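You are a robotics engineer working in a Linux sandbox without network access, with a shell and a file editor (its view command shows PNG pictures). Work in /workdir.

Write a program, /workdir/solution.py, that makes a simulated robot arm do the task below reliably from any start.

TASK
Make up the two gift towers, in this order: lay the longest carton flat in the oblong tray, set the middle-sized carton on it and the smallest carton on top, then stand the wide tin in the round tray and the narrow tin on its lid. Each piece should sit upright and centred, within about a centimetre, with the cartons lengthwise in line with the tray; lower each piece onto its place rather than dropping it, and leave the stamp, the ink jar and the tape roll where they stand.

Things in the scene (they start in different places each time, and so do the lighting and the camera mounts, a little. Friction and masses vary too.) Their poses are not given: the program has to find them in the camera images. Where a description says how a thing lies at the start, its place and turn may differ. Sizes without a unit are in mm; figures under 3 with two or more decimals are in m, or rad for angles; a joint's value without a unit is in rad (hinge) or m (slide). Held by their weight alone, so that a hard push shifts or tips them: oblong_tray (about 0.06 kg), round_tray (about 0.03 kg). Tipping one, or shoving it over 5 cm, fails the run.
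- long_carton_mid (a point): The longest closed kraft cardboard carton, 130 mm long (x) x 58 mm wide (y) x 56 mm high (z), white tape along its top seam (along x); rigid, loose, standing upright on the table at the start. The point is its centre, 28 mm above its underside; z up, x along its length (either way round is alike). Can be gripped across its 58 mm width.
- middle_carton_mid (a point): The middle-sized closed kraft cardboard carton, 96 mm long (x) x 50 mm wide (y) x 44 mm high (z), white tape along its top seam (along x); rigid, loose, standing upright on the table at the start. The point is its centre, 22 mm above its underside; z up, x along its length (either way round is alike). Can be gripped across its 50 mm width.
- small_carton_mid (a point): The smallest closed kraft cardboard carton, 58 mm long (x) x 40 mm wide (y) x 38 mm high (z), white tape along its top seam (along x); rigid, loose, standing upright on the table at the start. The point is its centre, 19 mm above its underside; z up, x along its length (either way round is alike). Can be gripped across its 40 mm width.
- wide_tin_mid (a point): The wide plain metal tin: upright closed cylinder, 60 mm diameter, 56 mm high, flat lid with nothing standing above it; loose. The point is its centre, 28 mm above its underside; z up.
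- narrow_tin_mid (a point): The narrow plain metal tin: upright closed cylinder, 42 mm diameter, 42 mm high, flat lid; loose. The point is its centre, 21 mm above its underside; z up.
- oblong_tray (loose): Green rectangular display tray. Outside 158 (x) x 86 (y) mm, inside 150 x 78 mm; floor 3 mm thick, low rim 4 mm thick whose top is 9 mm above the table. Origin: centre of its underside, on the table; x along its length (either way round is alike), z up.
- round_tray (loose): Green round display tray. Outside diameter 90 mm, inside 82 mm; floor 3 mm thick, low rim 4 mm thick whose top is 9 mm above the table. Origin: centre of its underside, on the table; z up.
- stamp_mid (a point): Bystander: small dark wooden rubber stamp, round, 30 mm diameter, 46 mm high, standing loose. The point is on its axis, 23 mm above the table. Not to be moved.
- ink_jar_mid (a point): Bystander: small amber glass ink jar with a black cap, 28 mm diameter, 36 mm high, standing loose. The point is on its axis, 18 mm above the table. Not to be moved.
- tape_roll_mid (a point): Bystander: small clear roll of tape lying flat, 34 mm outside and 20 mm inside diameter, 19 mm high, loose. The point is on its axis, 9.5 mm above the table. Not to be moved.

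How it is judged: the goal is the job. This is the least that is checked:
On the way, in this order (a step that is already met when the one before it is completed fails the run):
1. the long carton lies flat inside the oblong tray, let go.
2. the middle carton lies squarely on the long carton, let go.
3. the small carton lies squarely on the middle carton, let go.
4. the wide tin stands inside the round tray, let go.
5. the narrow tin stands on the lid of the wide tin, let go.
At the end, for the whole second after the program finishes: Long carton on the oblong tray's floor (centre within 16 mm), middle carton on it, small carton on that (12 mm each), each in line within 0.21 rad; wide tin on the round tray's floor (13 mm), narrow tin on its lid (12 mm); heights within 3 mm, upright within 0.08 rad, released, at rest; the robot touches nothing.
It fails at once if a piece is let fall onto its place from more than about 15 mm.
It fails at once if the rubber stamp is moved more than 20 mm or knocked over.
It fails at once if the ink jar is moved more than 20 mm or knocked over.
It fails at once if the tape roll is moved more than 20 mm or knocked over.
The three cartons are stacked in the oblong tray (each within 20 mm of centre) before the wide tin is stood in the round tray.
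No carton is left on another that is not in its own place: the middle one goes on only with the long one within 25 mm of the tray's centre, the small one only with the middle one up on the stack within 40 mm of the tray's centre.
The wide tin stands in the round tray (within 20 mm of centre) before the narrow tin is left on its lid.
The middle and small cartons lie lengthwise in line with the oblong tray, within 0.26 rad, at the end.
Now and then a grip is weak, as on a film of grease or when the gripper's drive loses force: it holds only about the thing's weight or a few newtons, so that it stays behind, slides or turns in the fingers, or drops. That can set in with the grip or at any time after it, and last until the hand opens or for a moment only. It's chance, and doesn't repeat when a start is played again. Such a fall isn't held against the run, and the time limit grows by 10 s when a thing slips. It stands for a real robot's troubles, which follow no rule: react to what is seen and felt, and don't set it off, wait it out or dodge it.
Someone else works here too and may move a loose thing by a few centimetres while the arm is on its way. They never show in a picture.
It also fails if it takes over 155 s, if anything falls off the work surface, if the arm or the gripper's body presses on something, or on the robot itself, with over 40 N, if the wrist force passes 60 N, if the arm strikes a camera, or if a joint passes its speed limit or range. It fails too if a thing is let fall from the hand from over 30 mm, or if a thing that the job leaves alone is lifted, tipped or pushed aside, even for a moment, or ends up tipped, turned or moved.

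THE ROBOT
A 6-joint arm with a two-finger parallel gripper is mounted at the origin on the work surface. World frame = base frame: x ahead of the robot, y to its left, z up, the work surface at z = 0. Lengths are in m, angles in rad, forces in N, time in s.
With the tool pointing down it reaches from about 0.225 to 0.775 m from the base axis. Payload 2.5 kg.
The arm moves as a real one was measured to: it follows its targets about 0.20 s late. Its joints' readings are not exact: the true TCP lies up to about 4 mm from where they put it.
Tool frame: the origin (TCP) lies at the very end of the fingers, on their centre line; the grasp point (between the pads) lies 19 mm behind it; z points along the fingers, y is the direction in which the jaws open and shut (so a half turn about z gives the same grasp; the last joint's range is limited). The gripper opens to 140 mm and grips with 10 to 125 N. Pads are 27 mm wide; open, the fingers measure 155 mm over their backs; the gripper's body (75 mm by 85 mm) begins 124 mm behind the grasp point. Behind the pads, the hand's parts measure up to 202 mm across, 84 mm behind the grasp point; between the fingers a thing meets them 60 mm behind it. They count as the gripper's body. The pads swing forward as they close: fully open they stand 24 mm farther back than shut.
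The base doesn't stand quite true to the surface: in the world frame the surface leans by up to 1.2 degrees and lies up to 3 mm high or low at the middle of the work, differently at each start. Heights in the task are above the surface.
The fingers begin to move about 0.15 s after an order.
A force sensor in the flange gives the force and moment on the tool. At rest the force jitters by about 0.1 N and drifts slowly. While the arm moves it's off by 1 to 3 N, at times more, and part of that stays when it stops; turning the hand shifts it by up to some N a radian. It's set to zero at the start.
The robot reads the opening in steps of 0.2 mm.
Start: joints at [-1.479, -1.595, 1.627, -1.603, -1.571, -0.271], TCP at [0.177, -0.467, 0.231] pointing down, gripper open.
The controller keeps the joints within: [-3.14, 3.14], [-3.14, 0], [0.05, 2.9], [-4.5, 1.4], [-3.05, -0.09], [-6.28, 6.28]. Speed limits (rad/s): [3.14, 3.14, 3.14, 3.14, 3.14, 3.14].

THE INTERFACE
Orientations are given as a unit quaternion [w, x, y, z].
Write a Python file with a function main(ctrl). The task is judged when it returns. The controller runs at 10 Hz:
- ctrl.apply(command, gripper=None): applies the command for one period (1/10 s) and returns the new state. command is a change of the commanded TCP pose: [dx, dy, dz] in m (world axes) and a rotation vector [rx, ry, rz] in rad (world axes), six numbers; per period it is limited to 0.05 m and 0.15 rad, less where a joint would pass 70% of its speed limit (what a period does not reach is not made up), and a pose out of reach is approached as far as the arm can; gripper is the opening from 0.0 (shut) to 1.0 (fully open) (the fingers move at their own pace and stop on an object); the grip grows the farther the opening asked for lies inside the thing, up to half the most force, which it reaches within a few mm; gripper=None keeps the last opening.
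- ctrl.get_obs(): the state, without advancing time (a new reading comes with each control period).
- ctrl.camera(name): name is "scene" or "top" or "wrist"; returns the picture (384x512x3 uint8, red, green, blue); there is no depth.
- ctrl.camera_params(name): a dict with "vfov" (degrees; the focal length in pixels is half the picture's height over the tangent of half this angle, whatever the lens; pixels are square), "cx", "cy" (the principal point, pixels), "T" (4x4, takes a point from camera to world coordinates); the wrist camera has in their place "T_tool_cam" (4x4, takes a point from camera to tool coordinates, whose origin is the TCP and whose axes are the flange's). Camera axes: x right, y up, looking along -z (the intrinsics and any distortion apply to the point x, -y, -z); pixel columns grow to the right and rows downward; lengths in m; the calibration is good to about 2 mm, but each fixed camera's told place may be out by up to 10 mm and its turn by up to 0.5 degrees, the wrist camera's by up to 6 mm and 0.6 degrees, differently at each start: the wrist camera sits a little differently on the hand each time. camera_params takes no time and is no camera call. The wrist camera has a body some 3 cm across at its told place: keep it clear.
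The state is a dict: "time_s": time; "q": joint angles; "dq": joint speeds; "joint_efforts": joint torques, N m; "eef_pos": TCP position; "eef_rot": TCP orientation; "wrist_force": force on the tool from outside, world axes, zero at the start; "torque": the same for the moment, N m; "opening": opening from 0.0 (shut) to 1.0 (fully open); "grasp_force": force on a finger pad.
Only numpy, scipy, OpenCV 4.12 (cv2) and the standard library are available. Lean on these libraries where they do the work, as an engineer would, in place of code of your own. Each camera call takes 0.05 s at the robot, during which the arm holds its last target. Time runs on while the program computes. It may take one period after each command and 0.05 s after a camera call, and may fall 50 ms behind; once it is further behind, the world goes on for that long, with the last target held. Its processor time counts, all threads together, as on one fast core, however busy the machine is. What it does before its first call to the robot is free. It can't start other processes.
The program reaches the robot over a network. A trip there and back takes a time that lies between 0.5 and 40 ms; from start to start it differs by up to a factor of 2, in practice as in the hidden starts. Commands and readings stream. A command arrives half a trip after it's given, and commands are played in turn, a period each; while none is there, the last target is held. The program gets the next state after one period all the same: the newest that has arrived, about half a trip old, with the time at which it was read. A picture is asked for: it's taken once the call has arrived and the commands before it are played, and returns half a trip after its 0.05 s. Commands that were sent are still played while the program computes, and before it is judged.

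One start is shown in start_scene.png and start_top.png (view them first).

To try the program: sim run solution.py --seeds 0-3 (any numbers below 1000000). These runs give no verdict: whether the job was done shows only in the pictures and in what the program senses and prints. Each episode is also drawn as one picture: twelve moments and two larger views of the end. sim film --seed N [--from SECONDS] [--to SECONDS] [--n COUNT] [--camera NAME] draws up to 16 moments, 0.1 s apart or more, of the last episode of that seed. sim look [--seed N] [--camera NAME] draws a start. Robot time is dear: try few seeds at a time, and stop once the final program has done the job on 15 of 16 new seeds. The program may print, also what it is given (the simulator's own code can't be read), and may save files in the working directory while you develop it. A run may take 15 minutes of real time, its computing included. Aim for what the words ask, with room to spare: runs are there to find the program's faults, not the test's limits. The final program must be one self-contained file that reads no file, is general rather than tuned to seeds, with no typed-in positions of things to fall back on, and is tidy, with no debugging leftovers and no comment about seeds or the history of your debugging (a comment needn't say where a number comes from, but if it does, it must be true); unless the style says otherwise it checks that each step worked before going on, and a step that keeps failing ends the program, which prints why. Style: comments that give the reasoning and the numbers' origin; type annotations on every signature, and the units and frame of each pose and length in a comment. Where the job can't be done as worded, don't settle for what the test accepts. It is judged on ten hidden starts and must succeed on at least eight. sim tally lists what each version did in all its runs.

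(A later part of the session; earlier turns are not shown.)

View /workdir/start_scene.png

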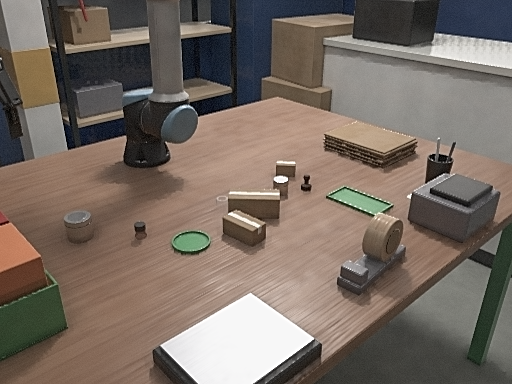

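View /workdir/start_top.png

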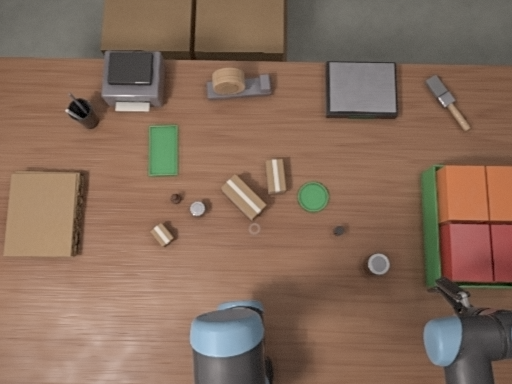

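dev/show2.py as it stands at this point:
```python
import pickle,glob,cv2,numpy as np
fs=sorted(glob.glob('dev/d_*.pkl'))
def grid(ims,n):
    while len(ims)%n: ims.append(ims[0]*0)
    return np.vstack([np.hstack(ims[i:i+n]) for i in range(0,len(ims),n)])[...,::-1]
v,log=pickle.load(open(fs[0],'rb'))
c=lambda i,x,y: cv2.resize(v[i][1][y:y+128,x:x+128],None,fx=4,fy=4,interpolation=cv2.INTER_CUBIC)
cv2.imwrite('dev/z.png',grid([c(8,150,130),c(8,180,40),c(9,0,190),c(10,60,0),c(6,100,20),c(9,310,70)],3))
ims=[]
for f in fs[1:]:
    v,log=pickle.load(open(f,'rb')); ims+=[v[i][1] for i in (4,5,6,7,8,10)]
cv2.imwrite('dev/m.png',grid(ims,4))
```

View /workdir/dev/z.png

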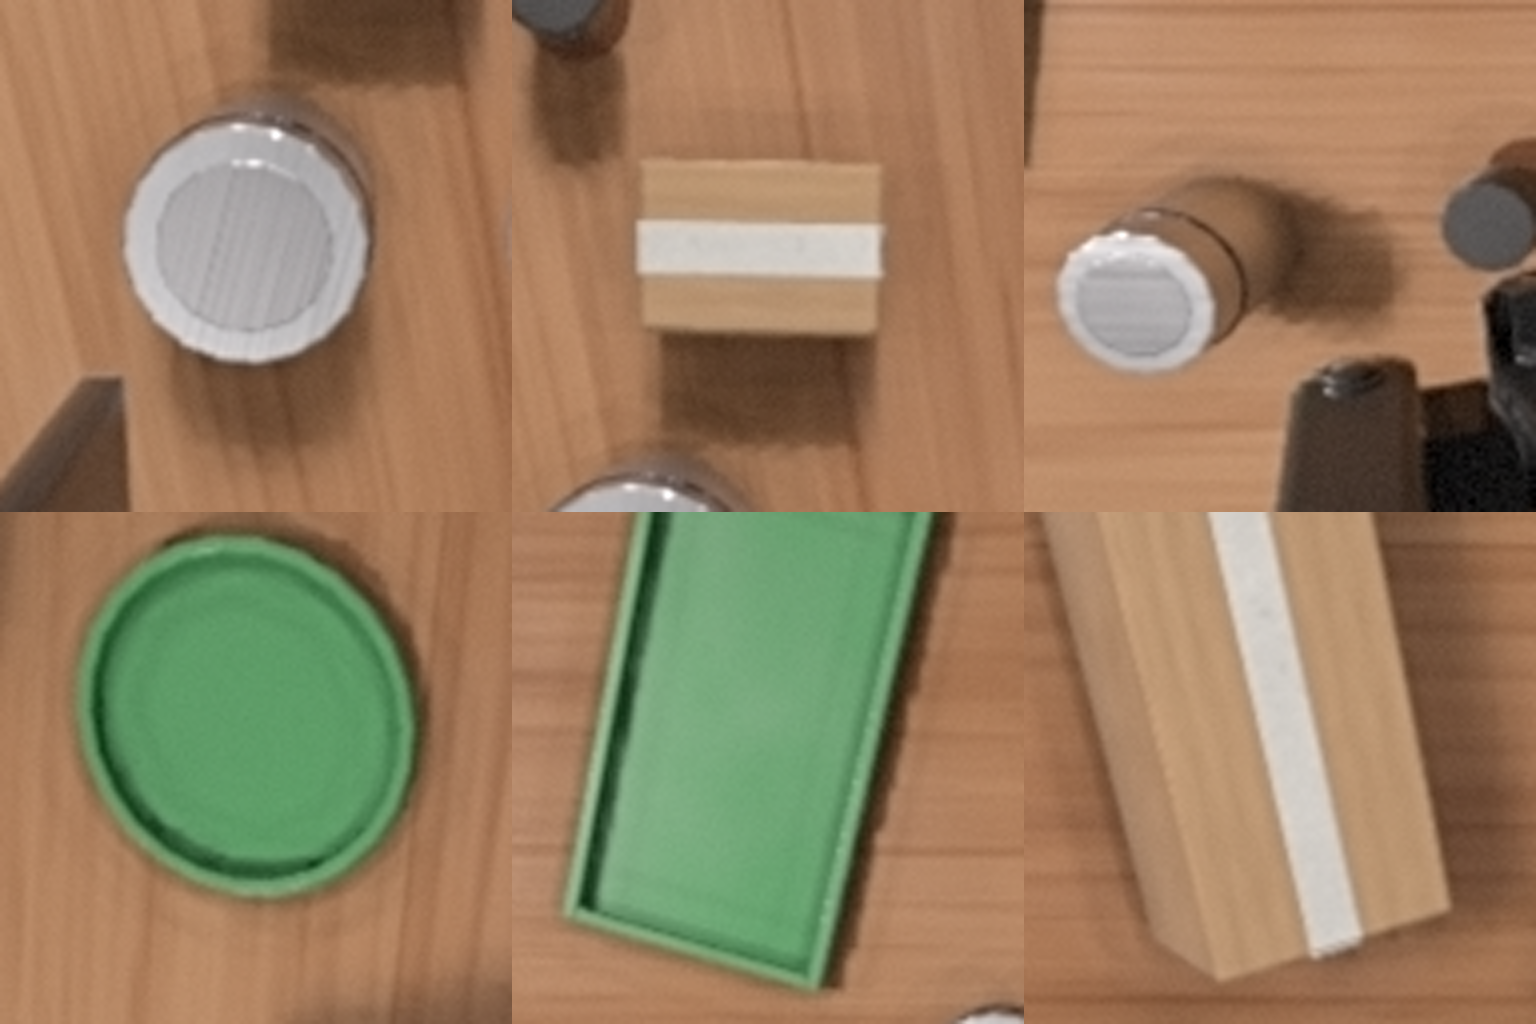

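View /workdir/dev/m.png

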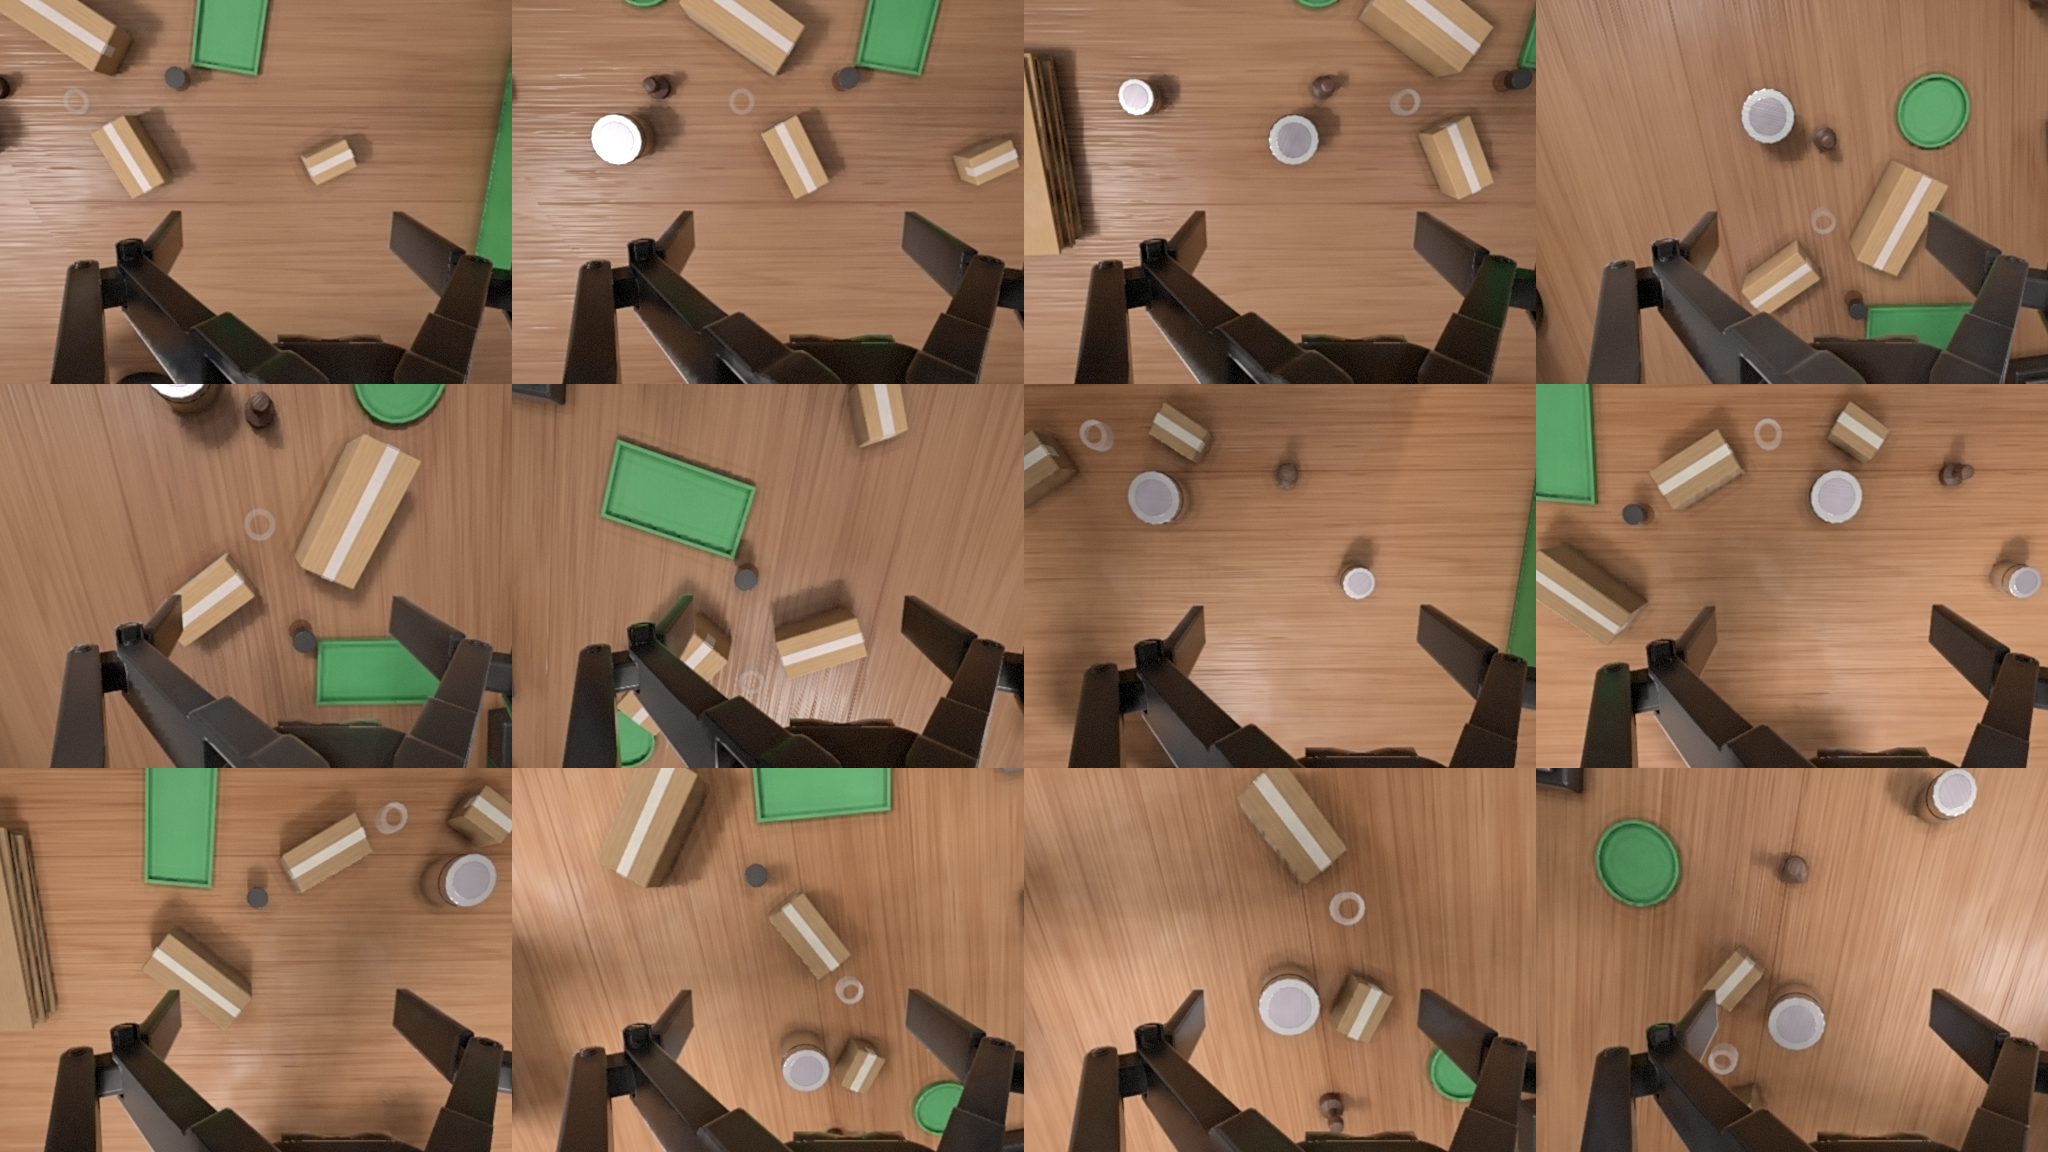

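```bash
cd /workdir; cat > dev/part1.py <<'E'
"""Stack three cartons in the oblong tray and two tins in the round tray.

Outlines of the things are fitted to the pictures. A short survey calibrates the cameras and the
lean of the table. Each piece is then looked at again just before it is gripped, watched in the
hand, lowered until the wrist feels its support, and checked from above once it is let go.

Lengths are in m, angles in rad, forces in N, picture coordinates in pixels (column, row). A pose
is a 4x4 matrix from the body's frame to the frame named. Unless a comment names another, that is
the table frame: the world frame leaned and raised so that the work surface is z = 0. A thing's
own frame has its origin in the middle of its underside, x along its length and z up.
"""
from __future__ import annotations

from dataclasses import dataclass, field
from typing import Any, Callable, Optional

import cv2
import numpy as np
from scipy.optimize import least_squares
from scipy.spatial.transform import Rotation

Array = np.ndarray
cv2.setNumThreads(1)  # all threads' processor time counts against the clock


# ---------------------------------------------------------------------------- geometry

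def rigid(shift: Any = (0, 0, 0), turn: Any = (0, 0, 0)) -> Array:
    """Pose from a translation (m) and a rotation vector (rad)."""
    pose = np.eye(4)
    pose[:3, :3] = cv2.Rodrigues(np.asarray(turn, float))[0]
    pose[:3, 3] = shift
    return pose


def upright(x: float, y: float, z: float, yaw: float) -> Array:
    """Pose of a thing standing at x, y, z (m), turned by yaw (rad) about the vertical."""
    return rigid((x, y, z), (0, 0, yaw))


def tool_down(x: float, y: float, z: float, yaw: float) -> Array:
    """Pose of the tool pointing straight down, TCP at x, y, z (m), its x axis along yaw (rad)."""
    return upright(x, y, z, yaw) @ np.diag([1.0, -1.0, -1.0, 1.0])


def raised(pose: Array, height: float) -> Array:
    """The pose moved up by height (m)."""
    return rigid((0, 0, height)) @ pose


def transform(pose: Array, points: Array) -> Array:
    """Points (..., 3) in m, taken from the pose's own frame into its parent frame."""
    return points @ pose[:3, :3].T + pose[:3, 3]


def yaw_of(pose: Array) -> float:
    """Heading (rad) of the pose's x axis."""
    return float(np.arctan2(pose[1, 0], pose[0, 0]))


def tilt_of(pose: Array) -> float:
    """Angle (rad) between the pose's z axis and the vertical, be it up or down."""
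    return float(np.arccos(min(1.0, abs(pose[2, 2]))))


def wrap(angle: Any, period: float = 2 * np.pi) -> Any:
    """The angle (rad) brought within half a period of zero."""
    return (angle + period / 2) % period - period / 2


def apart(a: Array, b: Array) -> float:
    """Horizontal distance (m) between two poses."""
    return float(np.hypot(*(a[:2, 3] - b[:2, 3])))


def outline(length: float, width: float, z: float, is_round: bool,
            step: float = 0.004) -> tuple[Array, Array]:
    """Points (m) about a step apart on a centred, level circle or rectangle, and their normals."""
    if is_round:
        angle = np.linspace(0, 2 * np.pi, int(np.pi * length / step), endpoint=False)
        normals = np.c_[np.cos(angle), np.sin(angle), 0 * angle]
        return normals * length / 2 + (0, 0, z), normals
    points, normals = [], []
    for axis, across, along in ((0, length, width), (1, width, length)):
        count = max(4, int(along / step))
        run = np.linspace(-1, 1, count) * (along / 2 - 0.003)  # corners are blurred: stay off them
        for sign in (-1, 1):
            normal = sign * np.eye(3)[axis]
            points.append(normal * across / 2 + np.outer(run, np.eye(3)[1 - axis]) + (0, 0, z))
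            normals.append(np.tile(normal, (count, 1)))
    return np.vstack(points), np.vstack(normals)


# ---------------------------------------------------------------------------- the things

# Kinds of edge. The first three name a picture channel that is high inside the edge; PLAIN is
# any change of colour.
PALE, GREEN, DARK, PLAIN = range(4)
# Weights of red, green and blue. PALE is near zero on wood, kraft, shadow and tray alike and
# high on tape and lids; GREEN is high on the trays only.
CHANNELS = np.array([[-0.2, -0.5, 1.0], [-0.5, 1.0, -0.5], [-0.7, 0.0, 0.0]], np.float32)
TAPE_WIDTH = 0.014  # m, measured in wrist pictures
TRAY_FLOOR = 0.003  # m above the table


@dataclass
class Edges:
    """Sample points on a body's visible edges, in the body's frame."""
    points: Array   # (n, 3), m
    normals: Array  # (n, 3), unit, outward
    kinds: Array    # (n,), PALE, GREEN, DARK or PLAIN
    skirts: Array   # (n,), m: how far the same colour runs on down the wall below the edge


@dataclass(eq=False)
class Thing:
    """A loose thing on the table."""
    name: str
    kind: str       # "carton", "tin", "tray" or "bystander"
    length: float   # m, along its x
    width: float    # m, along its y
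    height: float   # m
    support: Optional[Thing] = None  # what it is to be set on
    pose: Array = field(default_factory=lambda: np.eye(4))  # table frame, as last seen
    placed: bool = False

    @property
    def is_round(self) -> bool:
        return self.length == self.width

    @property
    def top(self) -> float:
        """Height (m) of its top above the table."""
        return float(self.pose[2, 3] + self.height)

    @property
    def seat(self) -> float:
        """Height (m) above the table at which a piece set on it rests."""
        return TRAY_FLOOR if self.kind == "tray" else self.top

    def rim(self, step: float = 0.006) -> Array:
        """Points (m, own frame) around its top edge."""
        points, _ = outline(self.length, self.width, self.height, self.is_round, step)
        corners = [(x * self.length / 2, y * self.width / 2, self.height)
                   for x in (-1, 1) for y in (-1, 1)]
        return points if self.is_round else np.vstack([points, corners])

    def distance(self, points: Array) -> Array:
        """Horizontal distance (m) from its footprint of points (..., 2 or 3) in its own frame."""
        if self.is_round:
            return np.hypot(points[..., 0], points[..., 1]) - self.length / 2
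        return box_distance(points, self.length / 2, self.width / 2)

    def edges(self) -> Edges:
        """The edges by which it is found in a picture."""
        top = outline(self.length, self.width, self.height, self.is_round, 0.003)
        if self.kind == "carton":
            # The tape is wrapped over the ends, and stands about half a millimetre proud of them.
            tape = outline(self.length + 0.001, TAPE_WIDTH, self.height, False, 0.003)
            bare = np.abs(top[0][:, 1]) > TAPE_WIDTH / 2 + 0.002
            parts = [(*tape, PALE, 0.015 * np.abs(tape[1][:, 0])),
                     (top[0][bare], top[1][bare], PLAIN, 0.0)]
        elif self.kind == "tray":
            parts = [(*top, GREEN, self.height)]
        else:
            parts = [(*top, PALE, 0.0)]
        return Edges(np.vstack([p[0] for p in parts]), np.vstack([p[1] for p in parts]),
                     np.concatenate([np.full(len(p[0]), p[2]) for p in parts]),
                     np.concatenate([np.zeros(len(p[0])) + p[3] for p in parts]))


def box_distance(points: Array, half_x: float, half_y: float) -> Array:
    """Horizontal distance (m) of points from a centred rectangle; negative inside it."""
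    dx, dy = np.abs(points[..., 0]) - half_x, np.abs(points[..., 1]) - half_y
    return np.hypot(np.maximum(dx, 0), np.maximum(dy, 0)) + np.minimum(np.maximum(dx, dy), 0)


# ---------------------------------------------------------------------------- the hand's shape

FULL_OPENING = 0.140    # m
PAD_HALF_WIDTH = 0.0135  # m
PAD_THICKNESS = 0.0075  # m: half of 155 mm over the backs less the 140 mm opening


def tip_setback(gap: float) -> float:
    """How far (m) the fingertips stand behind the TCP when the pads are gap (m) apart.

    They swing on an arc, from none when shut to 24 mm when fully open; a 0.1 m link fits that.
    """
    return 0.1 * (1 - np.sqrt(1 - (gap / 0.2 - 0.049) ** 2))


def hand_parts(gap: float) -> list[Array]:
    """Corners (m, tool frame) of convex solids that cover the hand in the wrist picture."""
    tip, inner = -tip_setback(gap), gap / 2
    pad = [(y, z) for y in (inner, inner + PAD_THICKNESS) for z in (tip, tip - 0.066)]
    links = [(inner + 0.004, tip - 0.056), (inner + 0.040, tip - 0.062),
             (0.075, -0.150), (0.008, -0.150)]
    parts = [np.array([(x, side * y, z) for x in (-half, half) for y, z in shape])
             for side in (-1, 1) for shape, half in ((pad, PAD_HALF_WIDTH), (links, 0.020))]
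    body = [(x, y, z) for x in (-0.02, 0.02) for y in (-0.043, 0.043) for z in (-0.140, -0.160)]
    return parts + [np.array(body)]


def open_pad_edges() -> Edges:
    """Edges (tool frame) of the fully open pads that the wrist camera sees against the table."""
    tip, inner = -tip_setback(FULL_OPENING), FULL_OPENING / 2
    points, normals = [], []
    for side in (-1, 1):
        for share in np.linspace(0.15, 0.85, 10):
            points += [(PAD_HALF_WIDTH * (2 * share - 1), side * inner, tip),
                       (PAD_HALF_WIDTH, side * (inner + PAD_THICKNESS), tip - 0.04 * share),
                       (PAD_HALF_WIDTH, side * (inner + PAD_THICKNESS * share), tip)]
            normals += [(0, -side, 0), (1, 0, 0), (1, 0, 0)]
    count = len(points)
    return Edges(np.array(points), np.array(normals, float), np.full(count, DARK), np.zeros(count))


# ---------------------------------------------------------------------------- pictures

class View:
    """One picture and the camera that took it."""

    def __init__(self, picture: Array, params: dict[str, Any], pose: Array) -> None:
        self.rgb = cv2.GaussianBlur(picture.astype(np.float32), (0, 0), 0.7)
        self.channels = cv2.transform(self.rgb, CHANNELS)
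        self.focal = picture.shape[0] / 2 / np.tan(np.radians(params["vfov"]) / 2)  # pixels
        self.centre = np.array([params["cx"], params["cy"]]) - 0.5  # counted from pixel centres
        self.pose = pose                    # camera, table frame
        self.tool: Optional[Array] = None   # tool, table frame (wrist pictures only)
        self.hidden = np.zeros(picture.shape[:2], np.uint8)  # where the robot is in the way

    def pixels(self, points: Array) -> Array:
        """Pixels of points (m) given in the camera frame."""
        depth = np.maximum(-points[..., 2:], 0.01)
        return self.centre + self.focal * points[..., :2] * (1, -1) / depth

    def project(self, points: Array) -> Array:
        """Pixels of points (m) given in the table frame."""
        return self.pixels((points - self.pose[:3, 3]) @ self.pose[:3, :3])

    def on_plane(self, pixels: Array, z: float) -> Array:
        """Points (m, table frame) at height z that are seen at the pixels."""
        flat = (pixels - self.centre) * (1, -1) / self.focal
        rays = np.c_[flat, -np.ones(len(flat))] @ self.pose[:3, :3].T
        return self.pose[:3, 3] + rays * ((z - self.pose[2, 3]) / rays[:, 2:])

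    def cover(self, mask: Array, corners: Array) -> None:
        """Marks a convex solid (corners in m, table frame) in the mask, with a 3 pixel margin."""
        hull = cv2.convexHull(np.round(self.project(corners)).astype(np.int32))
        cv2.fillConvexPoly(mask, hull, 1)
        cv2.polylines(mask, [hull], True, 1, 6)

    def blocked(self, z: float, others: list[Thing]) -> Array:
        """Mask of the pixels in which the robot or one of the others hides the level z (m)."""
        mask = self.hidden.copy()
        for other in others:
            if other.top > z + 0.005:
                rim = other.rim(0.012)
                foot = rim - (0, 0, min(other.height, other.top - z))
                self.cover(mask, transform(other.pose, np.vstack([rim, foot])))
        return mask


def sample(image: Array, pixels: Array, outside: float = 0.0) -> Array:
    """The image interpolated at pixels (rows, columns, 2)."""
    return cv2.remap(image, pixels.astype(np.float32), None, cv2.INTER_LINEAR,
                     borderMode=cv2.BORDER_CONSTANT, borderValue=(outside,) * 3)


@dataclass
class Match:
    """Model edge points paired with the edges found for them in a picture."""
    points: Array   # (n, 3), m, body frame
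    pixels: Array   # (n, 2), where the edge was found
    normals: Array  # (n, 2), unit, across the edge in the picture
    kinds: Array    # (n,)
    found: Array    # (n,), whether there was an edge at all

    def errors(self, view: View, in_camera: Array) -> Array:
        """Distances (pixels) across the found edges, with the body at this camera-frame pose."""
        offset = view.pixels(transform(in_camera, self.points)) - self.pixels
        return np.sum(offset * self.normals, axis=1) * self.found


def match_edges(view: View, edges: Edges, pose: Array, mask: Array, reach: float) -> Optional[Match]:
    """Looks for each visible edge point within reach (pixels) of where the pose puts it."""
    points, normals = transform(pose, edges.points), edges.normals @ pose[:3, :3].T
    at = view.project(points)
    # The edge's direction is projected, not its normal, since perspective skews right angles.
    along = view.project(points + 0.001 * edge_directions(edges) @ pose[:3, :3].T) - at
    across = along[:, ::-1] * (1, -1) / np.linalg.norm(along, axis=1, keepdims=True)
    across *= np.sign(np.sum(across * (view.project(points + 0.001 * normals) - at), axis=1))[:, None]
    # Where a wall of the same colour shows below an edge, the edge's place is ambiguous.
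    skirt = view.project(points - edges.skirts[:, None] * pose[:3, 2]) - at
    usable = np.sum(skirt * across, axis=1) < 2.0
    usable &= sample(mask, at[None], 1)[0] == 0
    usable &= np.all((at > 3) & (at < np.array(mask.shape[::-1]) - 4), axis=1)
    if usable.sum() < 8:
        return None
    at, across, kinds = at[usable], across[usable], edges.kinds[usable]
    steps = np.arange(-reach - 1, reach + 1.1, 0.5)
    lines = np.clip(at[:, None] + steps[None, :, None] * across[:, None], 0,
                    np.array(mask.shape[::-1]) - 1)
    rows = np.arange(len(at))
    profile = sample(view.channels, lines)[rows, :, np.minimum(kinds, DARK)]
    colours = sample(view.rgb, lines)
    fall = np.where((kinds == PLAIN)[:, None],
                    0.5 * np.linalg.norm(colours[:, :-2] - colours[:, 2:], axis=2),
                    profile[:, :-2] - profile[:, 2:])
    steps = steps[1:-1]
    nearness = np.exp(-0.5 * (steps[1:-1] / reach) ** 2)
    peaks = (fall[:, 1:-1] >= fall[:, :-2]) & (fall[:, 1:-1] >= fall[:, 2:])
    best = 1 + np.argmax(fall[:, 1:-1] * peaks * nearness, axis=1)
    before, peak, after = (fall[rows, best + k] for k in (-1, 0, 1))
    between = np.clip(0.5 * (after - before) / np.maximum(2 * peak - before - after, 1e-6), -1, 1)
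    found = peaks[rows, best - 1] & (peak > 5.0)  # grey levels a pixel; wood grain gives less
    return Match(edges.points[usable], at + (steps[best] + 0.5 * between)[:, None] * across,
                 across, kinds, found)


def edge_directions(edges: Edges) -> Array:
    return edges.directions


@dataclass
class Fit:
    """A thing's pose as one picture shows it."""
    pose: Array     # table frame
    match: Match
    agreed: float   # share of the visible edge points that lie on an edge
    seen: float     # share of all its edge points that are visible
    spread: float   # m: how far it could move, in its loosest direction, unnoticed

    @property
    def good(self) -> bool:
        return self.agreed > 0.7 and self.spread < 0.0025


# How far (m, m, m, rad, rad, rad) a fit may stray from its guess at the cost of one edge point
# being a pixel off: along, then about, the thing's own x, y and z.
RESTING = np.array([0.02, 0.02, 0.0002, 0.001, 0.001, 0.3])
UNSURE = np.array([0.02, 0.02, 0.004, 0.02, 0.02, 0.3])


def fit_pose(view: View, thing: Thing, guess: Array, others: list[Thing],
             freedom: Array = RESTING, reaches: tuple[float, ...] = (8, 4, 2.5)) -> Optional[Fit]:
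    """Moves the thing's outline from the guess (table frame) onto the edges in the picture."""
    edges = thing.edges()
    mask = view.blocked(guess[2, 3] + thing.height, [o for o in others if o is not thing])
    to_camera = np.linalg.inv(view.pose)
    lid = rigid((0, 0, thing.height))  # turning about the top keeps tilt and shift apart
    base, off_lid = guess @ lid, np.linalg.inv(lid)

    def posed(change: Array) -> Array:
        return base @ rigid(change[:3] * freedom[:3], change[3:] * freedom[3:]) @ off_lid

    def residuals(change: Array) -> Array:
        return np.r_[match.errors(view, to_camera @ posed(change)) * weights, change]

    change = np.zeros(6)
    for reach in reaches:
        match = match_edges(view, edges, posed(change), mask, reach)
        if match is None:
            return None
        # Kraft on wood is faint and easily taken for a shadow's edge: trust it close up only.
        weights = np.where(match.kinds == PLAIN, 0.7 if reach < 5 else 0.0, 1.0)
        change = least_squares(residuals, change, loss="soft_l1", f_scale=reach / 5,
                               max_nfev=6, xtol=1e-3, ftol=1e-3).x
    pose = posed(change)
    errors = match.errors(view, to_camera @ pose)
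    agrees = match.found & (np.abs(errors) < 1.2)
    shifted = np.array([match.errors(view, to_camera @ rigid(step) @ pose) - errors
                        for step in 0.001 * np.eye(3)[:2]])[:, agrees]
    loosest = np.linalg.eigvalsh(shifted @ shifted.T)[0]  # pixels squared for a 1 mm shift
    agreed = np.average(agrees, weights=np.where(match.kinds == PLAIN, 0.3, 1.0))
    return Fit(pose, match, float(agreed), len(agrees) / len(edges.points),
               float(0.001 / np.sqrt(max(loosest, 1e-9))))


def detect(view: View, thing: Thing, z: float, others: list[Thing],
           freedom: Array = RESTING) -> list[Fit]:
    """All places in the picture that look like the thing standing at height z (m), best first."""
    channel = view.channels[..., GREEN if thing.kind == "tray" else PALE]
    size = np.array([thing.length, TAPE_WIDTH if thing.kind == "carton" else thing.width])
    background = np.median(channel[::4, ::4])
    guesses: list[Array] = []
    for level in (30, 45, 20):  # several levels, as lighting and glare vary
        blobs = ((channel > background + level) & (view.hidden == 0)).astype(np.uint8)
        for contour in cv2.findContours(blobs, cv2.RETR_LIST, cv2.CHAIN_APPROX_NONE)[0]:
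            if len(contour) < 25:
                continue
            points = view.on_plane(contour[:, 0].astype(float), z + thing.height)
            centre, sides, angle = cv2.minAreaRect((points[:, :2] * 1000).astype(np.float32))
            yaw = np.radians(angle) + (np.pi / 2 if sides[1] > sides[0] else 0)
            guess = upright(centre[0] / 1000, centre[1] / 1000, z, yaw)
            misfit = np.abs(np.sort(sides)[::-1] / 1000 - size)
            within_reach = 0.2 < np.hypot(*guess[:2, 3]) < 0.78
            if (within_reach and np.all(misfit < 0.005 + 0.12 * size)
                    and all(apart(guess, other) > 0.006 for other in guesses)):
                guesses.append(guess)
    fits = [fit_pose(view, thing, guess, others, freedom, (5, 3, 2.5)) for guess in guesses]
    return sorted((f for f in fits if f and f.agreed > 0.7 and f.seen > 0.5), key=lambda f: -f.agreed)
E
python3 - <<'E'
s=open('/workdir/dev/part1.py').read()
s=s.replace('''def edge_directions(edges: Edges) -> Array:
    return edges.directions


''','').replace("edge_directions(edges)","edges.directions")
s=s.replace('''    normals: Array  # (n, 3), unit, outward
    kinds''','''    normals: Array  # (n, 3), unit, outward
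    directions: Array  # (n, 3), unit, along the edge
    kinds''')
s=s.replace('''        return Edges(np.vstack([p[0] for p in parts]), np.vstack([p[1] for p in parts]),
''','''        normals = np.vstack([p[1] for p in parts])
        return Edges(np.vstack([p[0] for p in parts]), normals, np.cross(normals, (0, 0, 1)),
''')
s=s.replace('''    count = len(points)
    return Edges(np.array(points), np.array(normals, float), np.full(count, DARK), np.zeros(count))''','''            directions += [(1, 0, 0), (0, 0, 1), (0, 1, 0)]
    return Edges(np.array(points), np.array(normals, float), np.array(directions, float),
                 np.full(len(points), DARK), np.zeros(len(points)))''').replace('''    points, normals = [], []
    for side in (-1, 1):
        for share''','''    points, normals, directions = [], [], []
    for side in (-1, 1):
        for share''')
open('/workdir/dev/part1.py','w').write(s)
E
cat > dev/t1.py <<'E'
import sys,pickle,glob,time; sys.path.insert(0,'dev')
from part1 import *
np.set_printoptions(precision=4,suppress=True,linewidth=170)
def things(): return [Thing('long','carton',.13,.058,.056),Thing('mid','carton',.096,.05,.044),Thing('small','carton',.058,.04,.038),Thing('wide','tin',.06,.06,.056),Thing('narrow','tin',.042,.042,.042),Thing('ob','tray',.158,.086,.009),Thing('rd','tray',.09,.09,.009)]
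def tool(o):
    T=np.eye(4);T[:3,:3]=Rotation.from_quat(np.roll(o['eef_rot'],-1)).as_matrix();T[:3,3]=o['eef_pos'];return T
def mk(x,mount=np.eye(4)):
    n,im,p,o=x
    if n!='wrist': return View(im,p,p['T'])
    v=View(im,p,tool(o)@p['T_tool_cam']@mount); v.tool=tool(o)
    for c in hand_parts(o['opening']*.14): v.cover(v.hidden,transform(v.tool,c))
    return v
def draw(v,fits):
    im=cv2.resize(v.rgb.astype(np.uint8),None,fx=2,fy=2,interpolation=cv2.INTER_CUBIC)
    h=cv2.resize(v.hidden,None,fx=2,fy=2); im[h>0,2]+=50
    for f in fits:
        for p,ok in zip(v.project(transform(f.pose,f.match.points)),f.match.found): cv2.circle(im,tuple(np.round(p*2+.5).astype(int)),1,(0,0,255) if ok else (255,0,0),-1)
    return im[...,::-1]
if __name__=='__main__':
  for f in sorted(glob.glob('dev/d_*.pkl')):
    vs,_=pickle.load(open(f,'rb')); ims=[]; print(f)
    for i in (0,3,4,5,6,7,8,9,10,13,15,17):
        t=time.process_time(); v=mk(vs[i]); F=[]; s=''
        for th in things():
            for r in detect(v,th,0,[],UNSURE): F.append(r); s+=f" {th.name} {np.round(r.pose[:3,3]*1000).astype(int)} {r.agreed:.2f}"
        print(i,round(time.process_time()-t,2),s); ims.append(draw(v,F))
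    cv2.imwrite('dev/m.png',np.vstack([np.hstack([ims[0],ims[6]]),np.hstack([ims[8],ims[10]])]))
E
OMP_NUM_THREADS=1 python3 dev/t1.py
```

View /workdir/dev/m.png

```text
dev/d_1799219670891.pkl
0 0.07  long [596 -78   3] 0.90 mid [ 326 -364    0] 0.90 small [512 102   0] 1.00 wide [467  24   0] 1.00 narrow [456 263   0] 1.00 ob [567 342  15] 1.00 rd [ 694 -221    0] 1.00
3 0.03  rd [ 682 -218    0] 1.00
4 0.03  mid [572 -79 -29] 0.73 small [499 100  -5] 1.00 wide [456  20  -3] 1.00
5 0.04  small [499  99  -7] 1.00 wide [456  20  -2] 1.00 narrow [443 260   0] 1.00
6 0.04  small [499  99  -5] 0.92 wide [454  18  -6] 1.00 narrow [443 260   0] 1.00 ob [556 340   8] 1.00
7 0.03  small [507  96  -5] 0.91 wide [462  16  -5] 1.00 narrow [451 257   0] 1.00
8 0.03  mid [ 593 -104   -2] 0.78 small [506  96  -6] 0.92 wide [462  17  -5] 1.00
9 0.03  long [601 -88  -1] 0.82 wide [456  20   0] 1.00 narrow [443 260   1] 1.00
10 0.02  long [606 -81  -7] 0.96 rd [ 683 -216   -1] 1.00
13 0.02  long [606 -94  -3] 1.00 rd [ 686 -226    0] 1.00
15 0.03  long [605 -94  -4] 0.99 rd [ 686 -226    0] 1.00
17 0.02  long [605 -94  -4] 0.99 rd [ 686 -226   -1] 1.00
dev/d_1799219688205.pkl
0 0.09  long [598  43   1] 0.92 mid [436 -19   0] 1.00 small [ 427 -276    0] 0.99 wide [463 198   0] 1.00 narrow [516 388   0] 1.00 ob [ 623 -153    1] 1.00 rd [666 167   0] 1.00
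3 0.03  small [ 434 -284  -12] 1.00 ob [ 629 -158    2] 1.00
4 0.06  mid [446 -20  -7] 1.00 mid [601  37 -32] 0.71 small [ 444 -279    0] 1.00
5 0.05  mid [446 -20  -6] 1.00 mid [607  26 -29] 0.79 small [ 441 -280   -6] 1.00 wide [470 200   0] 1.00
6 0.04  mid [445 -18  -4] 0.98 mid [598  24  -6] 0.80 wide [470 199   0] 1.00 narrow [521 391  -1] 1.00
7 0.04  long [608  51  -3] 1.00 wide [471 205   0] 1.00 rd [674 176   4] 1.00
8 0.03  long [607  52  -1] 0.82 mid [460 -10 -15] 0.71
9 0.05  long [609  45  -4] 0.86 mid [444 -21  -7] 1.00
10 0.03  mid [439 -20  -7] 0.94 small [ 430 -284  -16] 0.74 ob [ 629 -155    1] 1.00
13 0.03  mid [446 -18  -6] 0.96 mid [587  39 -26] 0.71 ob [ 636 -151    0] 1.00
15 0.03  mid [446 -18  -5] 0.94 mid [586  39 -28] 0.71 ob [ 636 -151    0] 1.00
17 0.03  mid [446 -18  -5] 0.95 mid [586  39 -28] 0.71 ob [ 636 -151    0] 1.00
dev/d_1799219689492.pkl
0 0.06  long [374 284   1] 0.94 mid [529 126   0] 0.93 small [574 -68   0] 0.99 wide [498 -40  -1] 1.00 narrow [ 392 -290    0] 1.00 ob [571 304   4] 1.00 rd [ 695 -174    0] 1.00
3 0.02  narrow [ 391 -282   -3] 1.00 rd [ 697 -167    8] 1.00
4 0.03  small [578 -62  -3] 1.00 wide [501 -36   4] 0.98 narrow [ 392 -289   -2] 1.00
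5 0.05  long [375 294   3] 0.94 mid [531 132   3] 0.98 small [577 -65   0] 0.98 wide [502 -37   2] 1.00 narrow [ 393 -292   -3] 1.00
6 0.05  long [377 288   7] 0.91 mid [535 130   0] 0.99 small [579 -67  -2] 0.92 wide [503 -38   1] 1.00 ob [576 309  15] 1.00
7 0.02  long [382 288   5] 0.87 mid [539 129   1] 0.97
8 0.03  mid [532 127   7] 0.91 small [582 -68   1] 0.94 wide [506 -38   3] 1.00
9 0.04  mid [531 133   2] 0.94 small [330 285   0] 0.75 wide [499 -38   2] 1.00
10 0.05  small [577 -59  -1] 1.00 wide [500 -32   5] 1.00 narrow [ 391 -285    0] 1.00 rd [ 699 -166    6] 1.00
13 0.04  small [577 -66   1] 1.00 wide [500 -37   3] 1.00 rd [ 701 -172    5] 1.00
15 0.04  small [577 -66   1] 1.00 wide [500 -37   3] 1.00 rd [ 701 -172    5] 1.00
17 0.04  small [577 -66   1] 1.00 wide [500 -38   3] 1.00 rd [ 701 -172    5] 1.00
```

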